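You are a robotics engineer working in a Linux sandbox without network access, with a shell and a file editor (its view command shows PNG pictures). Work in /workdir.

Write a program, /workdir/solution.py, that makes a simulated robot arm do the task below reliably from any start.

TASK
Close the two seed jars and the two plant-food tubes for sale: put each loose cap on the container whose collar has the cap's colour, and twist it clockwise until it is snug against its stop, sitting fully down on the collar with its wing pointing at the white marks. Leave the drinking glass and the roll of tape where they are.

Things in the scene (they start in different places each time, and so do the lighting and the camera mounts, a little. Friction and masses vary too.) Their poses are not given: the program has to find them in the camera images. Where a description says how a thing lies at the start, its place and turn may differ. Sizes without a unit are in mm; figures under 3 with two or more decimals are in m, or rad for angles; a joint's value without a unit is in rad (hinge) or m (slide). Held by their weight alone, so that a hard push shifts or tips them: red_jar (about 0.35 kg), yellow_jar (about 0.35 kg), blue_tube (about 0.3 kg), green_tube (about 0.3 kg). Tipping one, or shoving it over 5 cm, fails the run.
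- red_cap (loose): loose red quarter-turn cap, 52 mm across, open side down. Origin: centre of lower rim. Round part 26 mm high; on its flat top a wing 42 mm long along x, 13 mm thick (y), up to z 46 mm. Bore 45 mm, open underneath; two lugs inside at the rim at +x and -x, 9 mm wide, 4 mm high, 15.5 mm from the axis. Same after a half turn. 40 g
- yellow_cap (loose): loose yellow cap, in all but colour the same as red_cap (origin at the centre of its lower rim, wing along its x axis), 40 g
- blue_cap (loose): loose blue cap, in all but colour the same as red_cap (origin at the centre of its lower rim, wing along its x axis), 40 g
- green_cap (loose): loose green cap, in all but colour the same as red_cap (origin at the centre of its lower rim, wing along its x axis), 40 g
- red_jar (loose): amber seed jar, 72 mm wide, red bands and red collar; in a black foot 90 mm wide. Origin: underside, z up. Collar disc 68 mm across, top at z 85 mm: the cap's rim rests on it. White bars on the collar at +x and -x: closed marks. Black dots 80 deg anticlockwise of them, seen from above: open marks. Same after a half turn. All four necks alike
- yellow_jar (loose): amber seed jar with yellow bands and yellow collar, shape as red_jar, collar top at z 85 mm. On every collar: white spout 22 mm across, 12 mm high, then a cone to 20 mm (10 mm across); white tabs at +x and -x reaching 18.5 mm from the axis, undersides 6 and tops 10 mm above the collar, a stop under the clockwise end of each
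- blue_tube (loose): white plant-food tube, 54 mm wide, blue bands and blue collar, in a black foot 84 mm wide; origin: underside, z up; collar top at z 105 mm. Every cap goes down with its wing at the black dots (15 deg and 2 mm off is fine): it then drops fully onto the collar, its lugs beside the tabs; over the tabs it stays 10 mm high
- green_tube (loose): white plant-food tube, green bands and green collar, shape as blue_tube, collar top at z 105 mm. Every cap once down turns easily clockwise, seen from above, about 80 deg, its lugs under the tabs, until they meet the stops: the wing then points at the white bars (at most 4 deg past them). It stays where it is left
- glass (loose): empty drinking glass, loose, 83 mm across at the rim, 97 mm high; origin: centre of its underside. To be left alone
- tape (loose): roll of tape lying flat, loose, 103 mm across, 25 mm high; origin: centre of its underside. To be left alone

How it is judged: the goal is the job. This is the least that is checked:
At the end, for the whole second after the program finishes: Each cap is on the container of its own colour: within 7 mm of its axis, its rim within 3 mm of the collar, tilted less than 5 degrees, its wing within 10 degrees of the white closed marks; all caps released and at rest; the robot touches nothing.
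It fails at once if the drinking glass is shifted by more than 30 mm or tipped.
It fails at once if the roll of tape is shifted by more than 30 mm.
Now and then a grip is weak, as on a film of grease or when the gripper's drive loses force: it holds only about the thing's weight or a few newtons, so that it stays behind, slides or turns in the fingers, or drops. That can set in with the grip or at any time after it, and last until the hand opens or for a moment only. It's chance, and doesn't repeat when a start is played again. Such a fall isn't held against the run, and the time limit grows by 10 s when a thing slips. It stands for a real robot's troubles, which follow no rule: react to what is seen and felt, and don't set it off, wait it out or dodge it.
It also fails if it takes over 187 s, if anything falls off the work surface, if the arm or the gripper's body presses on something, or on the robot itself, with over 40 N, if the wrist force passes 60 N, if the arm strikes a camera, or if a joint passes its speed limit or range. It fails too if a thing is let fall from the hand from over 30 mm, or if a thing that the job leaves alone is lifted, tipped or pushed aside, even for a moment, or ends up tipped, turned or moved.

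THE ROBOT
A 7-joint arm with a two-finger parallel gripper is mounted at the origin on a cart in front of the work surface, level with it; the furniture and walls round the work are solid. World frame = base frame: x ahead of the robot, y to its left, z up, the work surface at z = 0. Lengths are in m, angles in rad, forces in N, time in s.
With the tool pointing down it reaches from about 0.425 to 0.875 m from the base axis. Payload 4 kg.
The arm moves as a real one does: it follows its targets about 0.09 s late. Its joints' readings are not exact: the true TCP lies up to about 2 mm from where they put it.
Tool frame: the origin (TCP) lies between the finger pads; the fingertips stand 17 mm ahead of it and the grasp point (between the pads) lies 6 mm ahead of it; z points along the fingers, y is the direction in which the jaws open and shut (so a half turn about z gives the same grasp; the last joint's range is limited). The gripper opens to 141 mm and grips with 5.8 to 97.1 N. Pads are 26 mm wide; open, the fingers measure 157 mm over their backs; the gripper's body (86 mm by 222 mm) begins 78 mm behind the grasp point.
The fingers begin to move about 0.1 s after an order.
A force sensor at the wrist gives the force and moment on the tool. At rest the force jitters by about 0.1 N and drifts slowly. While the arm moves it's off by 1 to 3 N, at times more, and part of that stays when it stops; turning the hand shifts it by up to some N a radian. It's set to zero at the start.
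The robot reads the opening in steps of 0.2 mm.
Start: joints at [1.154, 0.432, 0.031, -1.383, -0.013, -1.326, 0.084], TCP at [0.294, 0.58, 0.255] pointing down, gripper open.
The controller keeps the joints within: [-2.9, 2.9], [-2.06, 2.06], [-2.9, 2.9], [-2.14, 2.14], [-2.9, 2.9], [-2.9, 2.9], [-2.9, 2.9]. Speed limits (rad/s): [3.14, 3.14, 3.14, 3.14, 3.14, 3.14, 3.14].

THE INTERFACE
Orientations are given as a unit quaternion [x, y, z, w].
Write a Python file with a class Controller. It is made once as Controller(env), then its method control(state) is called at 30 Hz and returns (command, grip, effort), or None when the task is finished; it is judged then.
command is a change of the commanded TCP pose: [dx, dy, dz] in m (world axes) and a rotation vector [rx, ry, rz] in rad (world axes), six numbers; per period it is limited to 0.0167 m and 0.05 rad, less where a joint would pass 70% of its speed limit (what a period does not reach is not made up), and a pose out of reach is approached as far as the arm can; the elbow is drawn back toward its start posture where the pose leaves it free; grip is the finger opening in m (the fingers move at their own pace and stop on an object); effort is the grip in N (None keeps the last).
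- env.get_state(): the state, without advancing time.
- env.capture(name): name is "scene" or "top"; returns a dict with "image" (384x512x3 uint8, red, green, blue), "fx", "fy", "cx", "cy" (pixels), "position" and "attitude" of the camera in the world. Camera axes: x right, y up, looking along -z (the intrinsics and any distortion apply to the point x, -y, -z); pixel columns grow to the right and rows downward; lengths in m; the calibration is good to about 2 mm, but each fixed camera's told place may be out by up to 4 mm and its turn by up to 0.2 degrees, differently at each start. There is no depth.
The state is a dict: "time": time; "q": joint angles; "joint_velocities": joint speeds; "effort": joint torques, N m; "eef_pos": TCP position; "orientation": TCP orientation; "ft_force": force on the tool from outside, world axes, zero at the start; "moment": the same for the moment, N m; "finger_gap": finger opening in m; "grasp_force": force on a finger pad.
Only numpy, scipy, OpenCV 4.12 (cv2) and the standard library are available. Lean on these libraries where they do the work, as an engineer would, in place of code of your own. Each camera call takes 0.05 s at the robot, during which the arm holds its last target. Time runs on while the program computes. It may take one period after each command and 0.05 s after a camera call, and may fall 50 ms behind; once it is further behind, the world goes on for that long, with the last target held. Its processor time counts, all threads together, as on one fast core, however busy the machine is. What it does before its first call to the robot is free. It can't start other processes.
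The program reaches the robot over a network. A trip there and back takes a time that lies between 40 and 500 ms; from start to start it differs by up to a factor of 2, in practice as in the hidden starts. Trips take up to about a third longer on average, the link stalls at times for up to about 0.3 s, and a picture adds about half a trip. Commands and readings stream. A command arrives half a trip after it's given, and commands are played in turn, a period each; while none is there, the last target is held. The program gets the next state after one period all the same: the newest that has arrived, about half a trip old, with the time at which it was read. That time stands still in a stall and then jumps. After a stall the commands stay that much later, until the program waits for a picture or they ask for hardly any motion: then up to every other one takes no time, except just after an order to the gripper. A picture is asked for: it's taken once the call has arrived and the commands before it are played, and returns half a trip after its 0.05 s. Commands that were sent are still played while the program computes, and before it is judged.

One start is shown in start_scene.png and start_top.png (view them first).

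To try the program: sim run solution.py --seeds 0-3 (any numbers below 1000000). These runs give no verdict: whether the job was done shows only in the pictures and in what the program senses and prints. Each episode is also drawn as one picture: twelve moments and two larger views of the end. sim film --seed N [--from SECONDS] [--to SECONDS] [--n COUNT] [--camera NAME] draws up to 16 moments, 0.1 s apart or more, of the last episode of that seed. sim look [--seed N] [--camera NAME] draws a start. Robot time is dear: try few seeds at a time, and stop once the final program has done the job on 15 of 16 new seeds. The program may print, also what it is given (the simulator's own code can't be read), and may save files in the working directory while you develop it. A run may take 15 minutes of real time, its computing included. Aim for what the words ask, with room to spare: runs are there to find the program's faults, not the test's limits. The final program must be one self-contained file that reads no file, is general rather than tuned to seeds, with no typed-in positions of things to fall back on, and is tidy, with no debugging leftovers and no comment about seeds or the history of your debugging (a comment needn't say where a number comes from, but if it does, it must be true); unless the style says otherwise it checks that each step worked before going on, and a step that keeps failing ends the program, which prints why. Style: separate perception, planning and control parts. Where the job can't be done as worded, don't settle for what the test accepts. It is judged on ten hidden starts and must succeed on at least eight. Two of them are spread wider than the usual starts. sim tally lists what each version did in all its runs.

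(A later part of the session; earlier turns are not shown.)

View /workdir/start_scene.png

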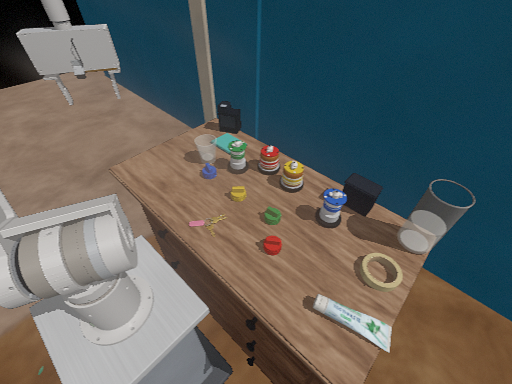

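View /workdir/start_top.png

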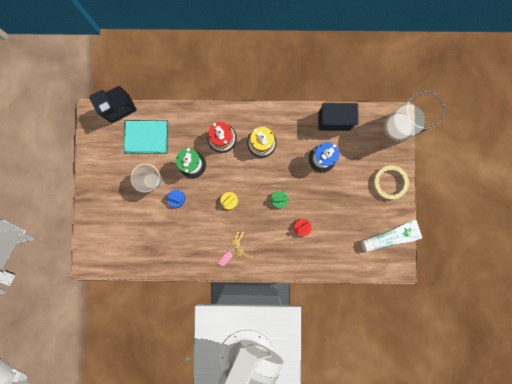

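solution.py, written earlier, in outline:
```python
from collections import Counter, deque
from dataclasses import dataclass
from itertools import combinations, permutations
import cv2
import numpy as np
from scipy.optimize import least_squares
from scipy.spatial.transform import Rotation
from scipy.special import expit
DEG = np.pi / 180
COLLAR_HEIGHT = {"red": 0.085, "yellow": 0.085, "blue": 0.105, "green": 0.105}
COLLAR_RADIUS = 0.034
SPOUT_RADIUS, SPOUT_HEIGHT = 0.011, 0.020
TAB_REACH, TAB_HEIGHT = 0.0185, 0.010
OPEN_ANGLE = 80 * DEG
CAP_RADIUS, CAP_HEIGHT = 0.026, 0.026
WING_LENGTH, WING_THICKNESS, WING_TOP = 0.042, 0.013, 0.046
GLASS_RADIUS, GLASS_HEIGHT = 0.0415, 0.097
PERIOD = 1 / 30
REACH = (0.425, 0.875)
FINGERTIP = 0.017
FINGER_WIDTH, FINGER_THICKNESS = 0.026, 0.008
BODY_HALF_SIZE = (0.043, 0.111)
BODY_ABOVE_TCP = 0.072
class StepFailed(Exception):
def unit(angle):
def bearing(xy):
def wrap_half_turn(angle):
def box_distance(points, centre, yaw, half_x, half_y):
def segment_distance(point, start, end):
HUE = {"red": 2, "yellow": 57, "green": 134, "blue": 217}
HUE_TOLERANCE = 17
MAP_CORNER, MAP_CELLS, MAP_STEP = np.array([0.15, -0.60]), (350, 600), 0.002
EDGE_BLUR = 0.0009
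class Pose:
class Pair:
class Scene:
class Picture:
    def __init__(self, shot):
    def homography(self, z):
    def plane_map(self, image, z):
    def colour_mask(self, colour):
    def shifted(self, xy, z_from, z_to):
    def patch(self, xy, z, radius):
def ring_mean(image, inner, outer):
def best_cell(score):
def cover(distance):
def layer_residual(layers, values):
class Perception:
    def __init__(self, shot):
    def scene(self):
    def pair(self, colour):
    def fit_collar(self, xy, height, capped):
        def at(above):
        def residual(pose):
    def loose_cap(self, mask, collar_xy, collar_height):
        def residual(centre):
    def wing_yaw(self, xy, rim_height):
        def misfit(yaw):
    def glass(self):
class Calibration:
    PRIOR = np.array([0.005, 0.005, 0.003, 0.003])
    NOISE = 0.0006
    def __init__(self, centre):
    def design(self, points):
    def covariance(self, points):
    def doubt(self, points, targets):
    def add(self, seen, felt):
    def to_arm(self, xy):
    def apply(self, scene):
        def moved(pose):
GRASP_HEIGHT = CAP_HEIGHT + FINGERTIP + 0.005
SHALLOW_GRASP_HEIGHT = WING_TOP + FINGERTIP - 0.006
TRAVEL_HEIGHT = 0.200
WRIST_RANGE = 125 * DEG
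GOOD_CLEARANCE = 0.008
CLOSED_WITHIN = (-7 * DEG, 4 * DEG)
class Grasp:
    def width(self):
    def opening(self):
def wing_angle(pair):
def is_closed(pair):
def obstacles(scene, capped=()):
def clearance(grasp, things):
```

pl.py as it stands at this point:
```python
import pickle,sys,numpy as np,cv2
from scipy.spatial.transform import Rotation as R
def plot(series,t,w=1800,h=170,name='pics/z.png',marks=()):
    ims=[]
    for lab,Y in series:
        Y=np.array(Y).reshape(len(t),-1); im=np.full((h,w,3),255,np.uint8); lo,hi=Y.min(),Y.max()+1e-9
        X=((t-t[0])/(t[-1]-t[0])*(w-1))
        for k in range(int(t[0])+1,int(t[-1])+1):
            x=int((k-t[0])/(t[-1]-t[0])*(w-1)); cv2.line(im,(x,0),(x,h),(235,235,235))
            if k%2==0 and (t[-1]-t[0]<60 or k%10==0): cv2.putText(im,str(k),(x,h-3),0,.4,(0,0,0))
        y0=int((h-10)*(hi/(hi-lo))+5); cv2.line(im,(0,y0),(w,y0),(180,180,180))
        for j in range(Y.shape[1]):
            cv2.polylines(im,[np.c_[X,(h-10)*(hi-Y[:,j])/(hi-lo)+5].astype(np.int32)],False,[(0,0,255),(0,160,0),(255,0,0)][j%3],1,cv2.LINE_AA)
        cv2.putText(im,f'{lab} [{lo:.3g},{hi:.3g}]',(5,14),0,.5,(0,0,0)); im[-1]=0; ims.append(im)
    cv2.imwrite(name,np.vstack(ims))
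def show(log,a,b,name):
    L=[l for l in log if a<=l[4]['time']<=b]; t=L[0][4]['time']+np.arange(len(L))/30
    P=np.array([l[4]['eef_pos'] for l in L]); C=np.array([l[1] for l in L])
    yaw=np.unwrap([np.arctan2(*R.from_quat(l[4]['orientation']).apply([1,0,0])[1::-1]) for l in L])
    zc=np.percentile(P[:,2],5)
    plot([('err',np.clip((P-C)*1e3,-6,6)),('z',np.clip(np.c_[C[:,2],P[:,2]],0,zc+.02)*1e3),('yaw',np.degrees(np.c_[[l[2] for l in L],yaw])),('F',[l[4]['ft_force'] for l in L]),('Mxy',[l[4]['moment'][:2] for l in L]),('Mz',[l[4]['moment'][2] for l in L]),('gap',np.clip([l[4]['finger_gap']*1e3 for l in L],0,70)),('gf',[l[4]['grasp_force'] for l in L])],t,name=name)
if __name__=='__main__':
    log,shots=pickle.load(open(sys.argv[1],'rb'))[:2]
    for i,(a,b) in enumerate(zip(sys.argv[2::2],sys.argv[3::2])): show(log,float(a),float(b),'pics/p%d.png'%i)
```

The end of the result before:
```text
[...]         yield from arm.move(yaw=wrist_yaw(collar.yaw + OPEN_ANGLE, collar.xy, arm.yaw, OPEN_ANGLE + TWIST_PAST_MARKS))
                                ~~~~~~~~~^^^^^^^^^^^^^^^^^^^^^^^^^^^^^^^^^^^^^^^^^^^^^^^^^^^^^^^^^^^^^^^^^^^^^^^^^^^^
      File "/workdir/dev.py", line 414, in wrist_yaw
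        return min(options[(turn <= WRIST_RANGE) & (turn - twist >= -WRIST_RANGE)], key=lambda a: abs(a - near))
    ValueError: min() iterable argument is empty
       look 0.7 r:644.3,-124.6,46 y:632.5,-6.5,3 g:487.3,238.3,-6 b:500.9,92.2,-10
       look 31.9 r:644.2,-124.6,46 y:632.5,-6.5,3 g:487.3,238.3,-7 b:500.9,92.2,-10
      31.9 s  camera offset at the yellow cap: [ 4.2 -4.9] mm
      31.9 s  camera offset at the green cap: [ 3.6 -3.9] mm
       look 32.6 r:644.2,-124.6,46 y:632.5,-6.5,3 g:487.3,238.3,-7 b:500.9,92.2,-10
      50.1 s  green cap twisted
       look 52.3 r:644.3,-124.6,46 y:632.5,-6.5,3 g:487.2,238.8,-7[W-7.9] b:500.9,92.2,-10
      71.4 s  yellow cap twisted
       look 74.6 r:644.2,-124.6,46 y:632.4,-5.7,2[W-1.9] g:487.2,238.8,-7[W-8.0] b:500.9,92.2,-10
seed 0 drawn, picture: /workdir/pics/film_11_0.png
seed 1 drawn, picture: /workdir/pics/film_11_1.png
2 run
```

```bash
cd /workdir; wc -l solution.py; ls -t data | head -3; cat > t2.py <<'E'
import pickle,glob,sys,cv2,numpy as np
from solution import *
ims=[]
for f in sys.argv[1:]:
    log,shots=pickle.load(open(f,'rb'))
    for sh in shots:
        P=Perception(sh); S=P.scene()
        for c,p in S.pairs.items():
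            if p and p.capped:
                h=COLLAR_HEIGHT[c]; H=P.picture.homography(h); k=9
                u,v=cv2.perspectiveTransform(np.array([[p.collar.xy]]),H)[0,0].round().astype(int)-17
                im=cv2.resize(sh['image'][v:v+34,u:u+34,::-1],None,fx=k,fy=k,interpolation=cv2.INTER_CUBIC)
                def px(xy,z): return tuple(((cv2.perspectiveTransform(np.array([[xy]]),P.picture.homography(z))[0,0]-[u,v]+.5)*k-.5).round().astype(int))
                for s in(-1,1): cv2.line(im,px(p.collar.xy+s*.035*unit(p.collar.yaw),h),px(p.collar.xy+s*.05*unit(p.collar.yaw),h),(255,0,255),1)
                cv2.line(im,px(p.cap.xy-.03*unit(p.cap.yaw),h+.046),px(p.cap.xy+.03*unit(p.cap.yaw),h+.046),(0,0,0),1,cv2.LINE_AA)
                cv2.putText(im,'%.1f %.1f'%(p.collar.yaw/DEG,wing_angle(p)/DEG),(3,18),0,.6,(255,255,255),2)
                if not any(np.abs(im.astype(int)-j).mean()<2.5 for j in ims): ims.append(im)
ims=ims[:36]
while len(ims)%6: ims.append(ims[0]*0)
cv2.imwrite('pics/z.png',np.vstack([np.hstack(ims[i:i+6]) for i in range(0,len(ims),6)]))
E
F=$(ls data/r*.pkl); python3 t2.py $F; for f in $F; do python3 -c "
import pickle;l,s=pickle.load(open('$f','rb'));print('$f',len(l),len(s))"; done;  python3 pl.py $(ls -S data/r*.pkl|head -1) 0 31 31 62 98 128
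```

View /workdir/pics/z.png

View /workdir/pics/p1.png

View /workdir/pics/p0.png

```text
769 solution.py
r61509.pkl
r84007.pkl
exp1.pkl
data/r61509.pkl 4500 11
data/r84007.pkl 1800 4
```

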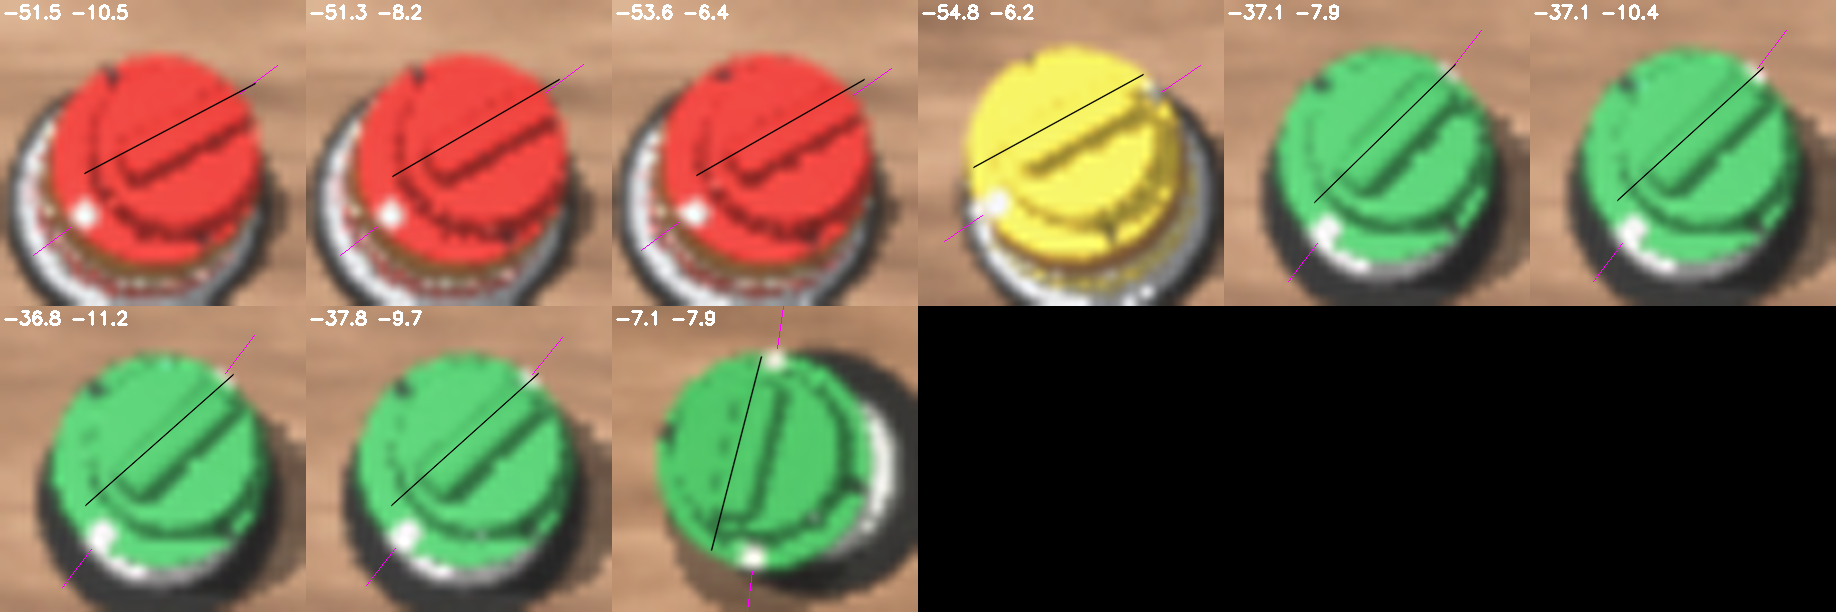

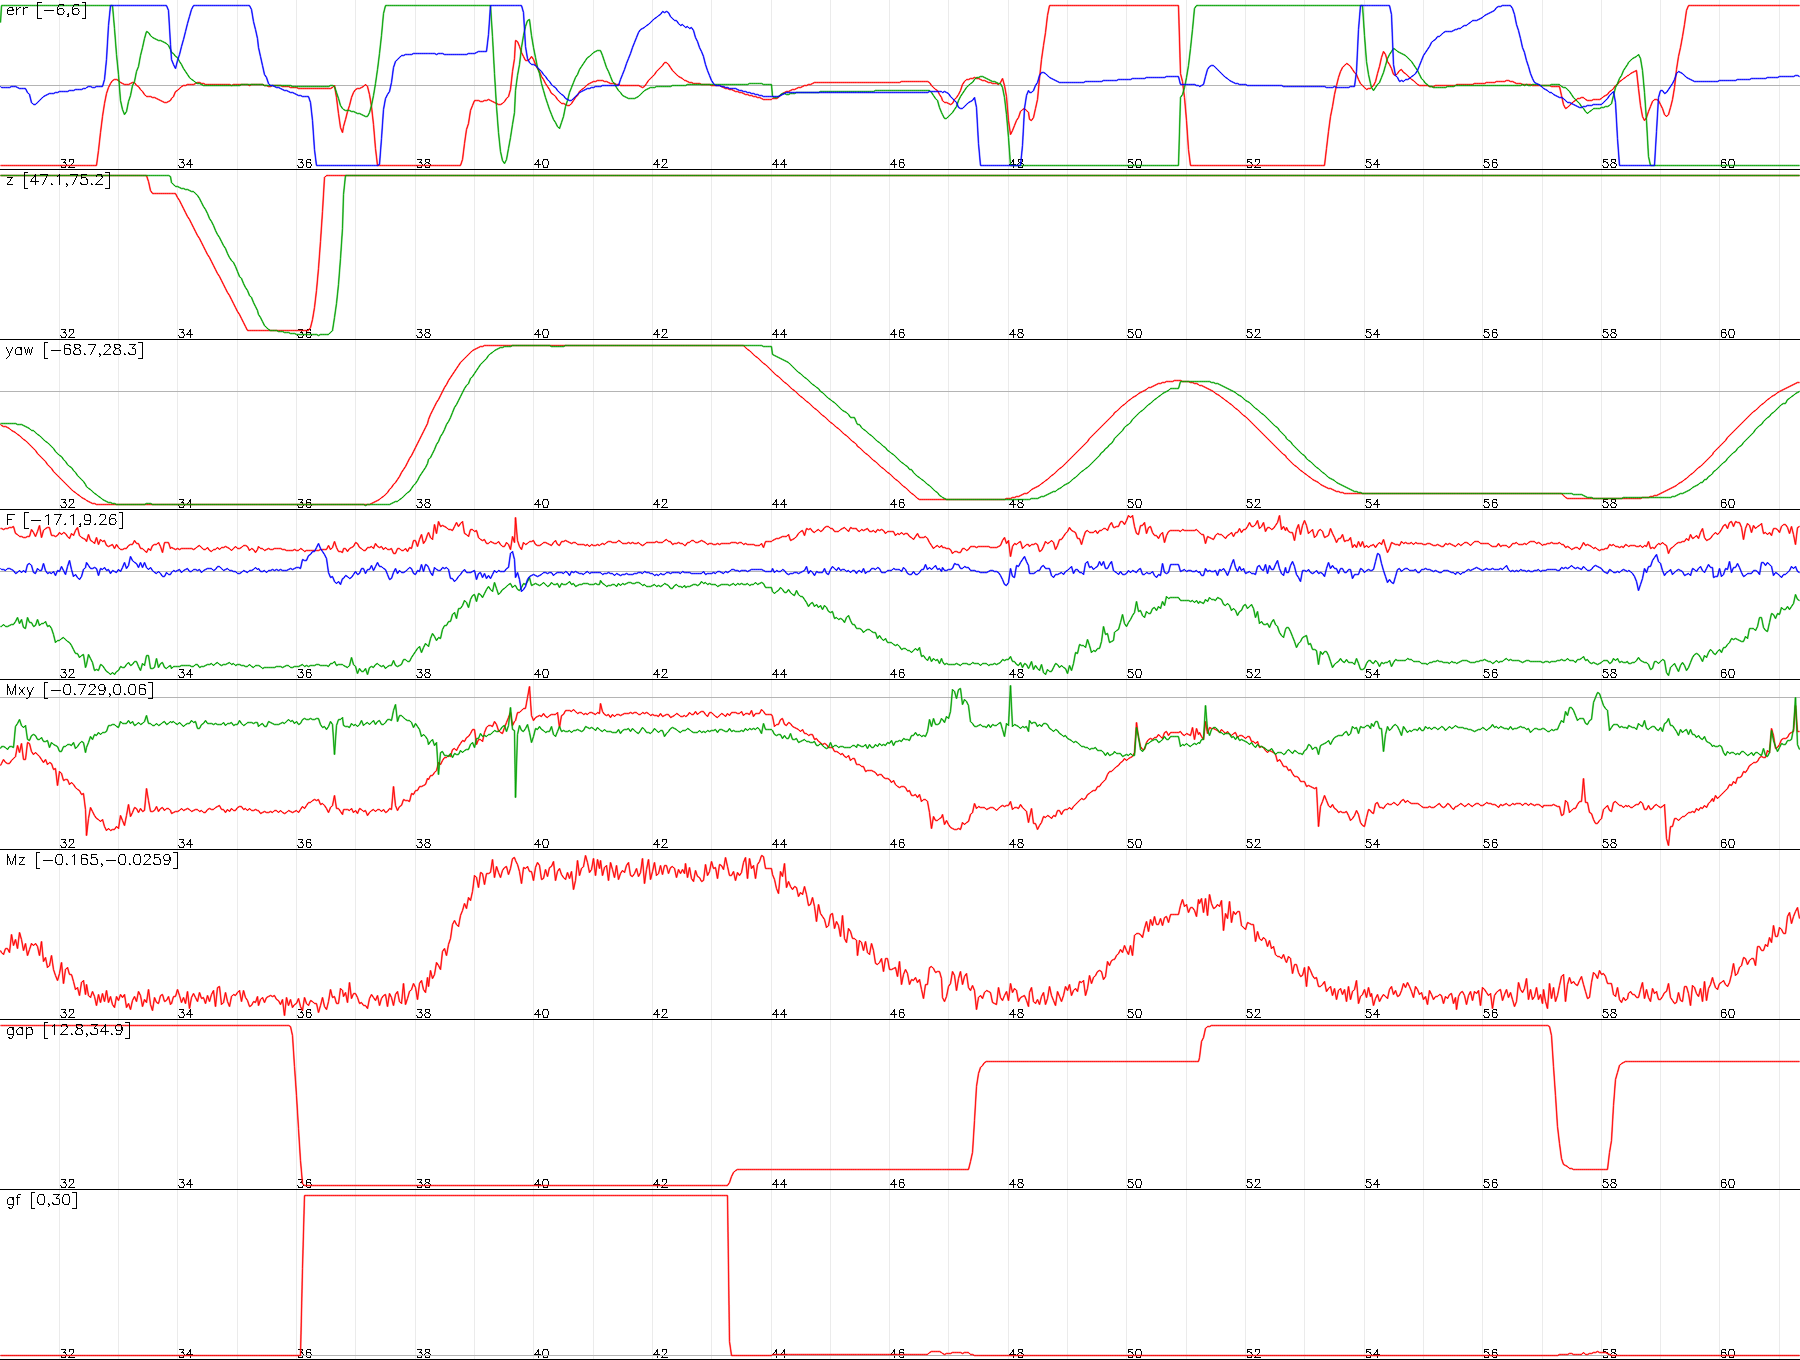

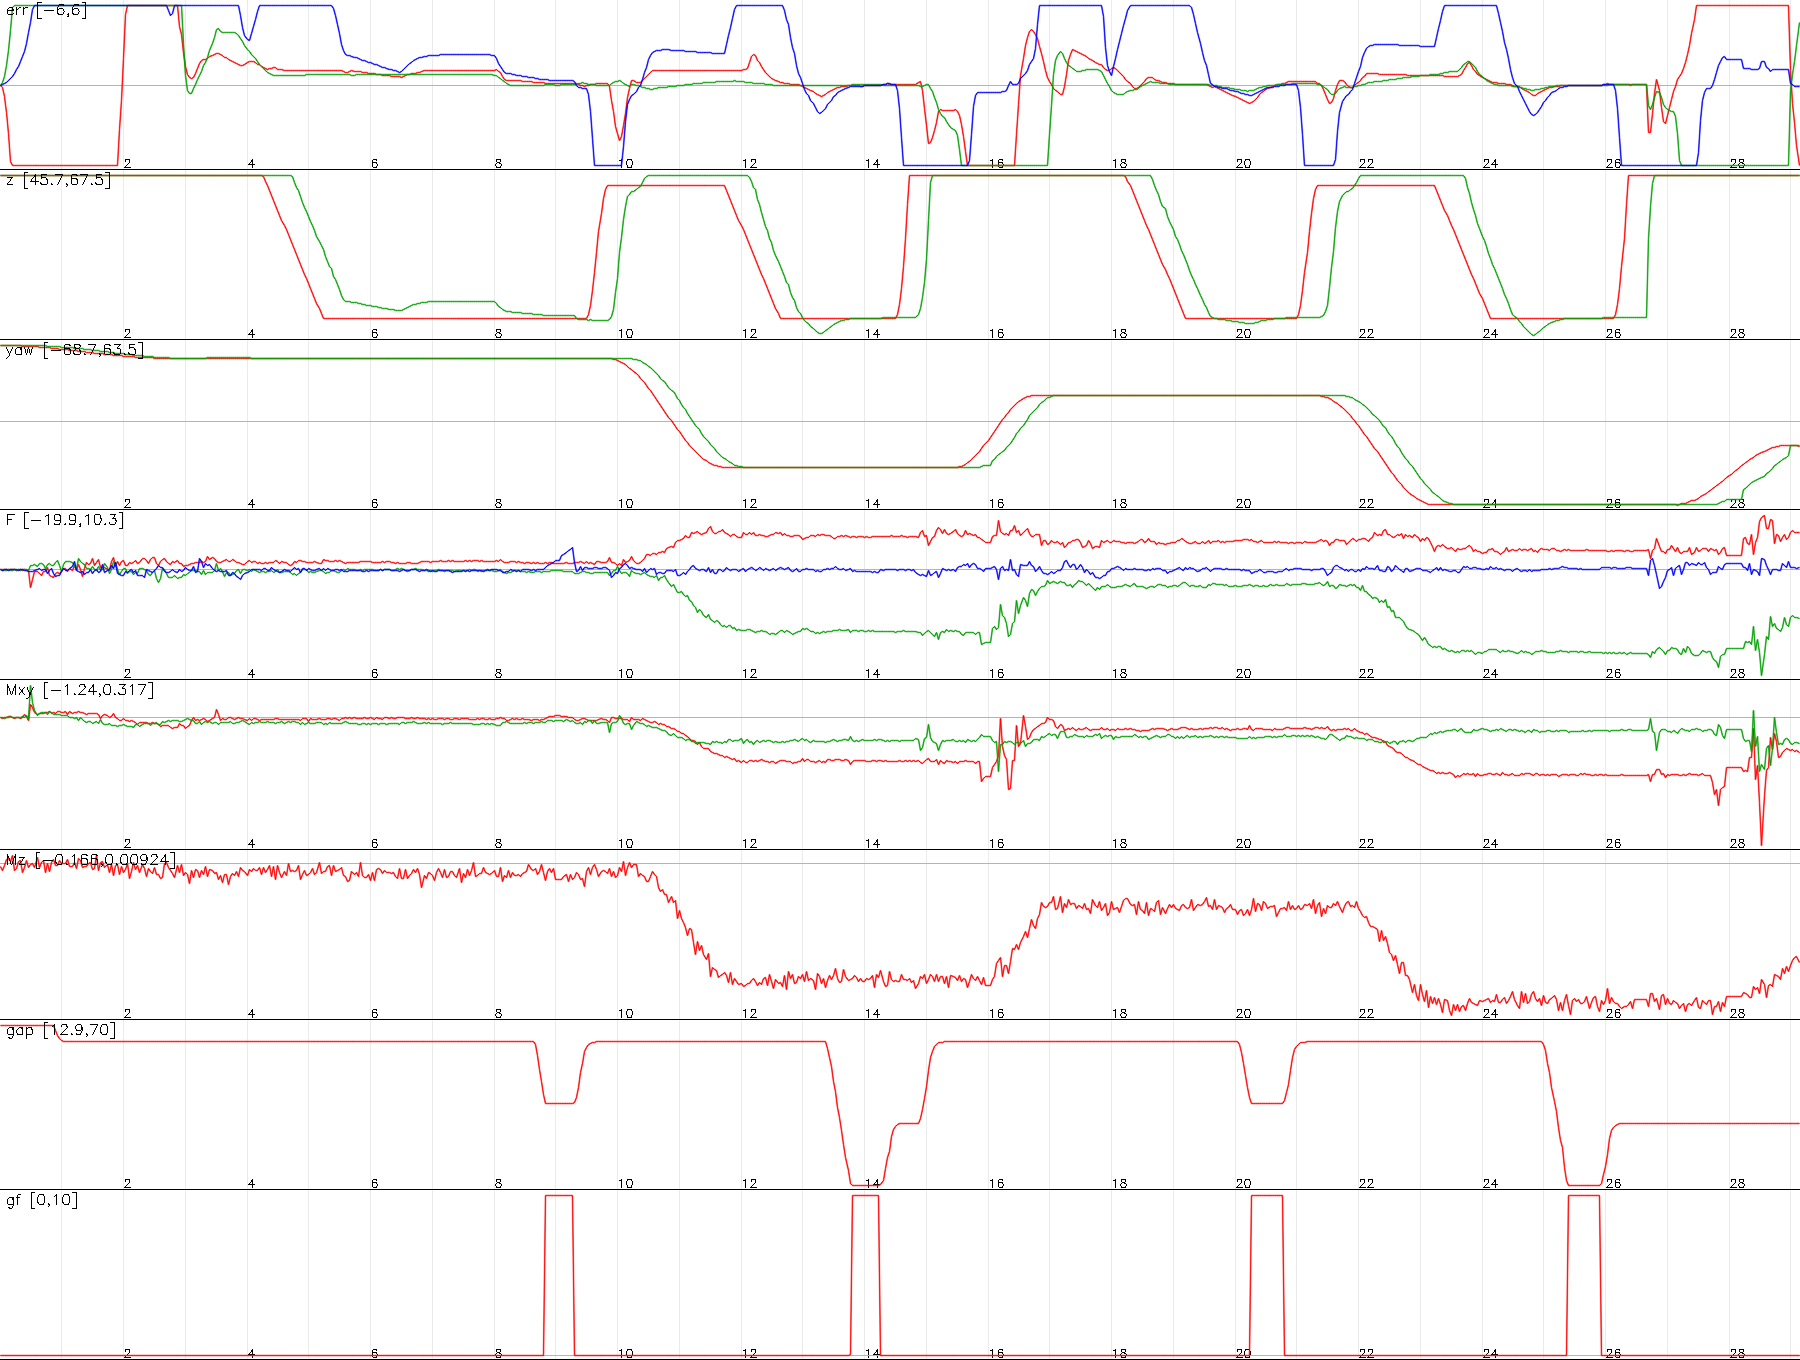

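```bash
cd /workdir; cat > t3.py <<'E'
import pickle,sys,cv2,numpy as np
from solution import *
from pl import plot
for f in sys.argv[1:]:
    log,shots=pickle.load(open(f,'rb'))
    seg=[];cur=[]
    for l in log:
        if abs(l[3]-FORK_OPENING)<1e-6: cur.append(l)
        elif cur: seg.append(cur);cur=[]
    for s in seg:
        y=np.unwrap([bearing(Rotation.from_quat(l[4]['orientation']).apply([1,0,0])) for l in s])/DEG
        y=y-(s[-1][2]/DEG)
        y=(y+180)%360-180-13
        print(f,'%.0f'%s[0][4]['time'],' '.join('%.0f:%.2f'%(a,l[4]['grasp_force']) for i,(a,l) in enumerate(zip(y,s)) if (a<6 or i%8==0) and abs(y[i]-y[i-1])>.2))
log,shots=pickle.load(open(sys.argv[1],'rb'))
S=Perception(shots[2]).scene();P=Perception(shots[2]);rows=[]
for c,i,j in(('red',2,3),('yellow',5,6),('green',6,7)):
    u,v=cv2.perspectiveTransform(np.array([[S.pairs[c].collar.xy]]),P.picture.homography(.07))[0,0].round().astype(int)-20
    a,b=[shots[k]['image'][v:v+40,u:u+40,::-1] for k in(i,j)]
    rows.append(cv2.resize(np.hstack([a,b,np.clip(128+2*(b.astype(int)-a),0,255).astype(np.uint8)]),None,fx=11,fy=11,interpolation=cv2.INTER_NEAREST))
cv2.imwrite('pics/z.png',np.vstack(rows))
E
python3 t3.py data/r61509.pkl data/r84007.pkl
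```

View /workdir/pics/z.png

```text
data/r61509.pkl 43 80:30.00 75:0.05 70:0.06 61:0.07 52:0.07 45:0.08 36:0.09 27:0.09 19:0.10 10:0.10 5:0.10 5:0.11 3:0.11 2:0.11 1:0.11 0:0.11 -1:0.11 -2:0.11 -3:0.11 -4:0.11 -5:0.56 -6:0.65 -7:0.60 -8:0.62 -9:0.62 -11:0.60 -12:0.46 -12:0.32
data/r61509.pkl 57 -10:0.00 -11:0.13 -12:0.41 -12:0.16
data/r61509.pkl 69 -8:0.00 -9:0.08 -9:0.12 -10:0.07 -11:0.09 -12:0.09 -12:0.12
data/r61509.pkl 90 80:29.99 73:0.11 65:0.10 49:0.12 40:0.13 31:0.14 23:0.14 15:0.15 5:0.16 4:0.16 4:0.16 2:0.16 1:0.16 -0:0.16 -1:0.16 -2:0.46 -3:0.16 -4:0.40 -5:0.20 -6:0.23 -7:0.59 -8:0.67 -9:0.72 -10:0.73 -11:0.73 -12:0.74
data/r61509.pkl 111 80:30.00 75:0.04 67:0.07 58:0.08 50:0.09 42:0.10 33:0.11 25:0.11 17:0.12 8:0.12 6:0.12 5:0.13 4:0.12 3:0.13 2:0.13 1:0.13 -1:0.13 -1:0.13 -2:0.13 -4:0.13 -4:0.52 -6:0.31 -7:0.46 -8:0.50 -8:0.54 -10:0.53 -11:0.53 -12:0.54 -12:0.49
data/r61509.pkl 124 -8:0.00 -9:0.16 -10:0.00 -11:0.08 -12:0.13 -12:0.19 -12:0.25
data/r61509.pkl 134 -10:0.00 -11:0.05 -12:0.13 -12:0.09
data/r61509.pkl 144 -11:0.00 -12:0.00 -12:0.14
data/r61509.pkl 154 -10:0.00 -10:0.06 -11:0.07 -12:0.06 -12:0.11
data/r84007.pkl 45 80:29.98 75:0.06 66:0.09 58:0.10 50:0.10 41:0.11 33:0.12 24:0.13 16:0.14 7:0.14 5:0.14 4:0.14 3:0.14 2:0.14 1:0.14 1:0.14 -1:0.15 -2:0.15 -3:0.17 -4:0.16 -5:0.19 -6:0.24 -7:0.42 -8:0.69 -9:0.68 -11:0.66 -11:0.71 -12:0.70
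```

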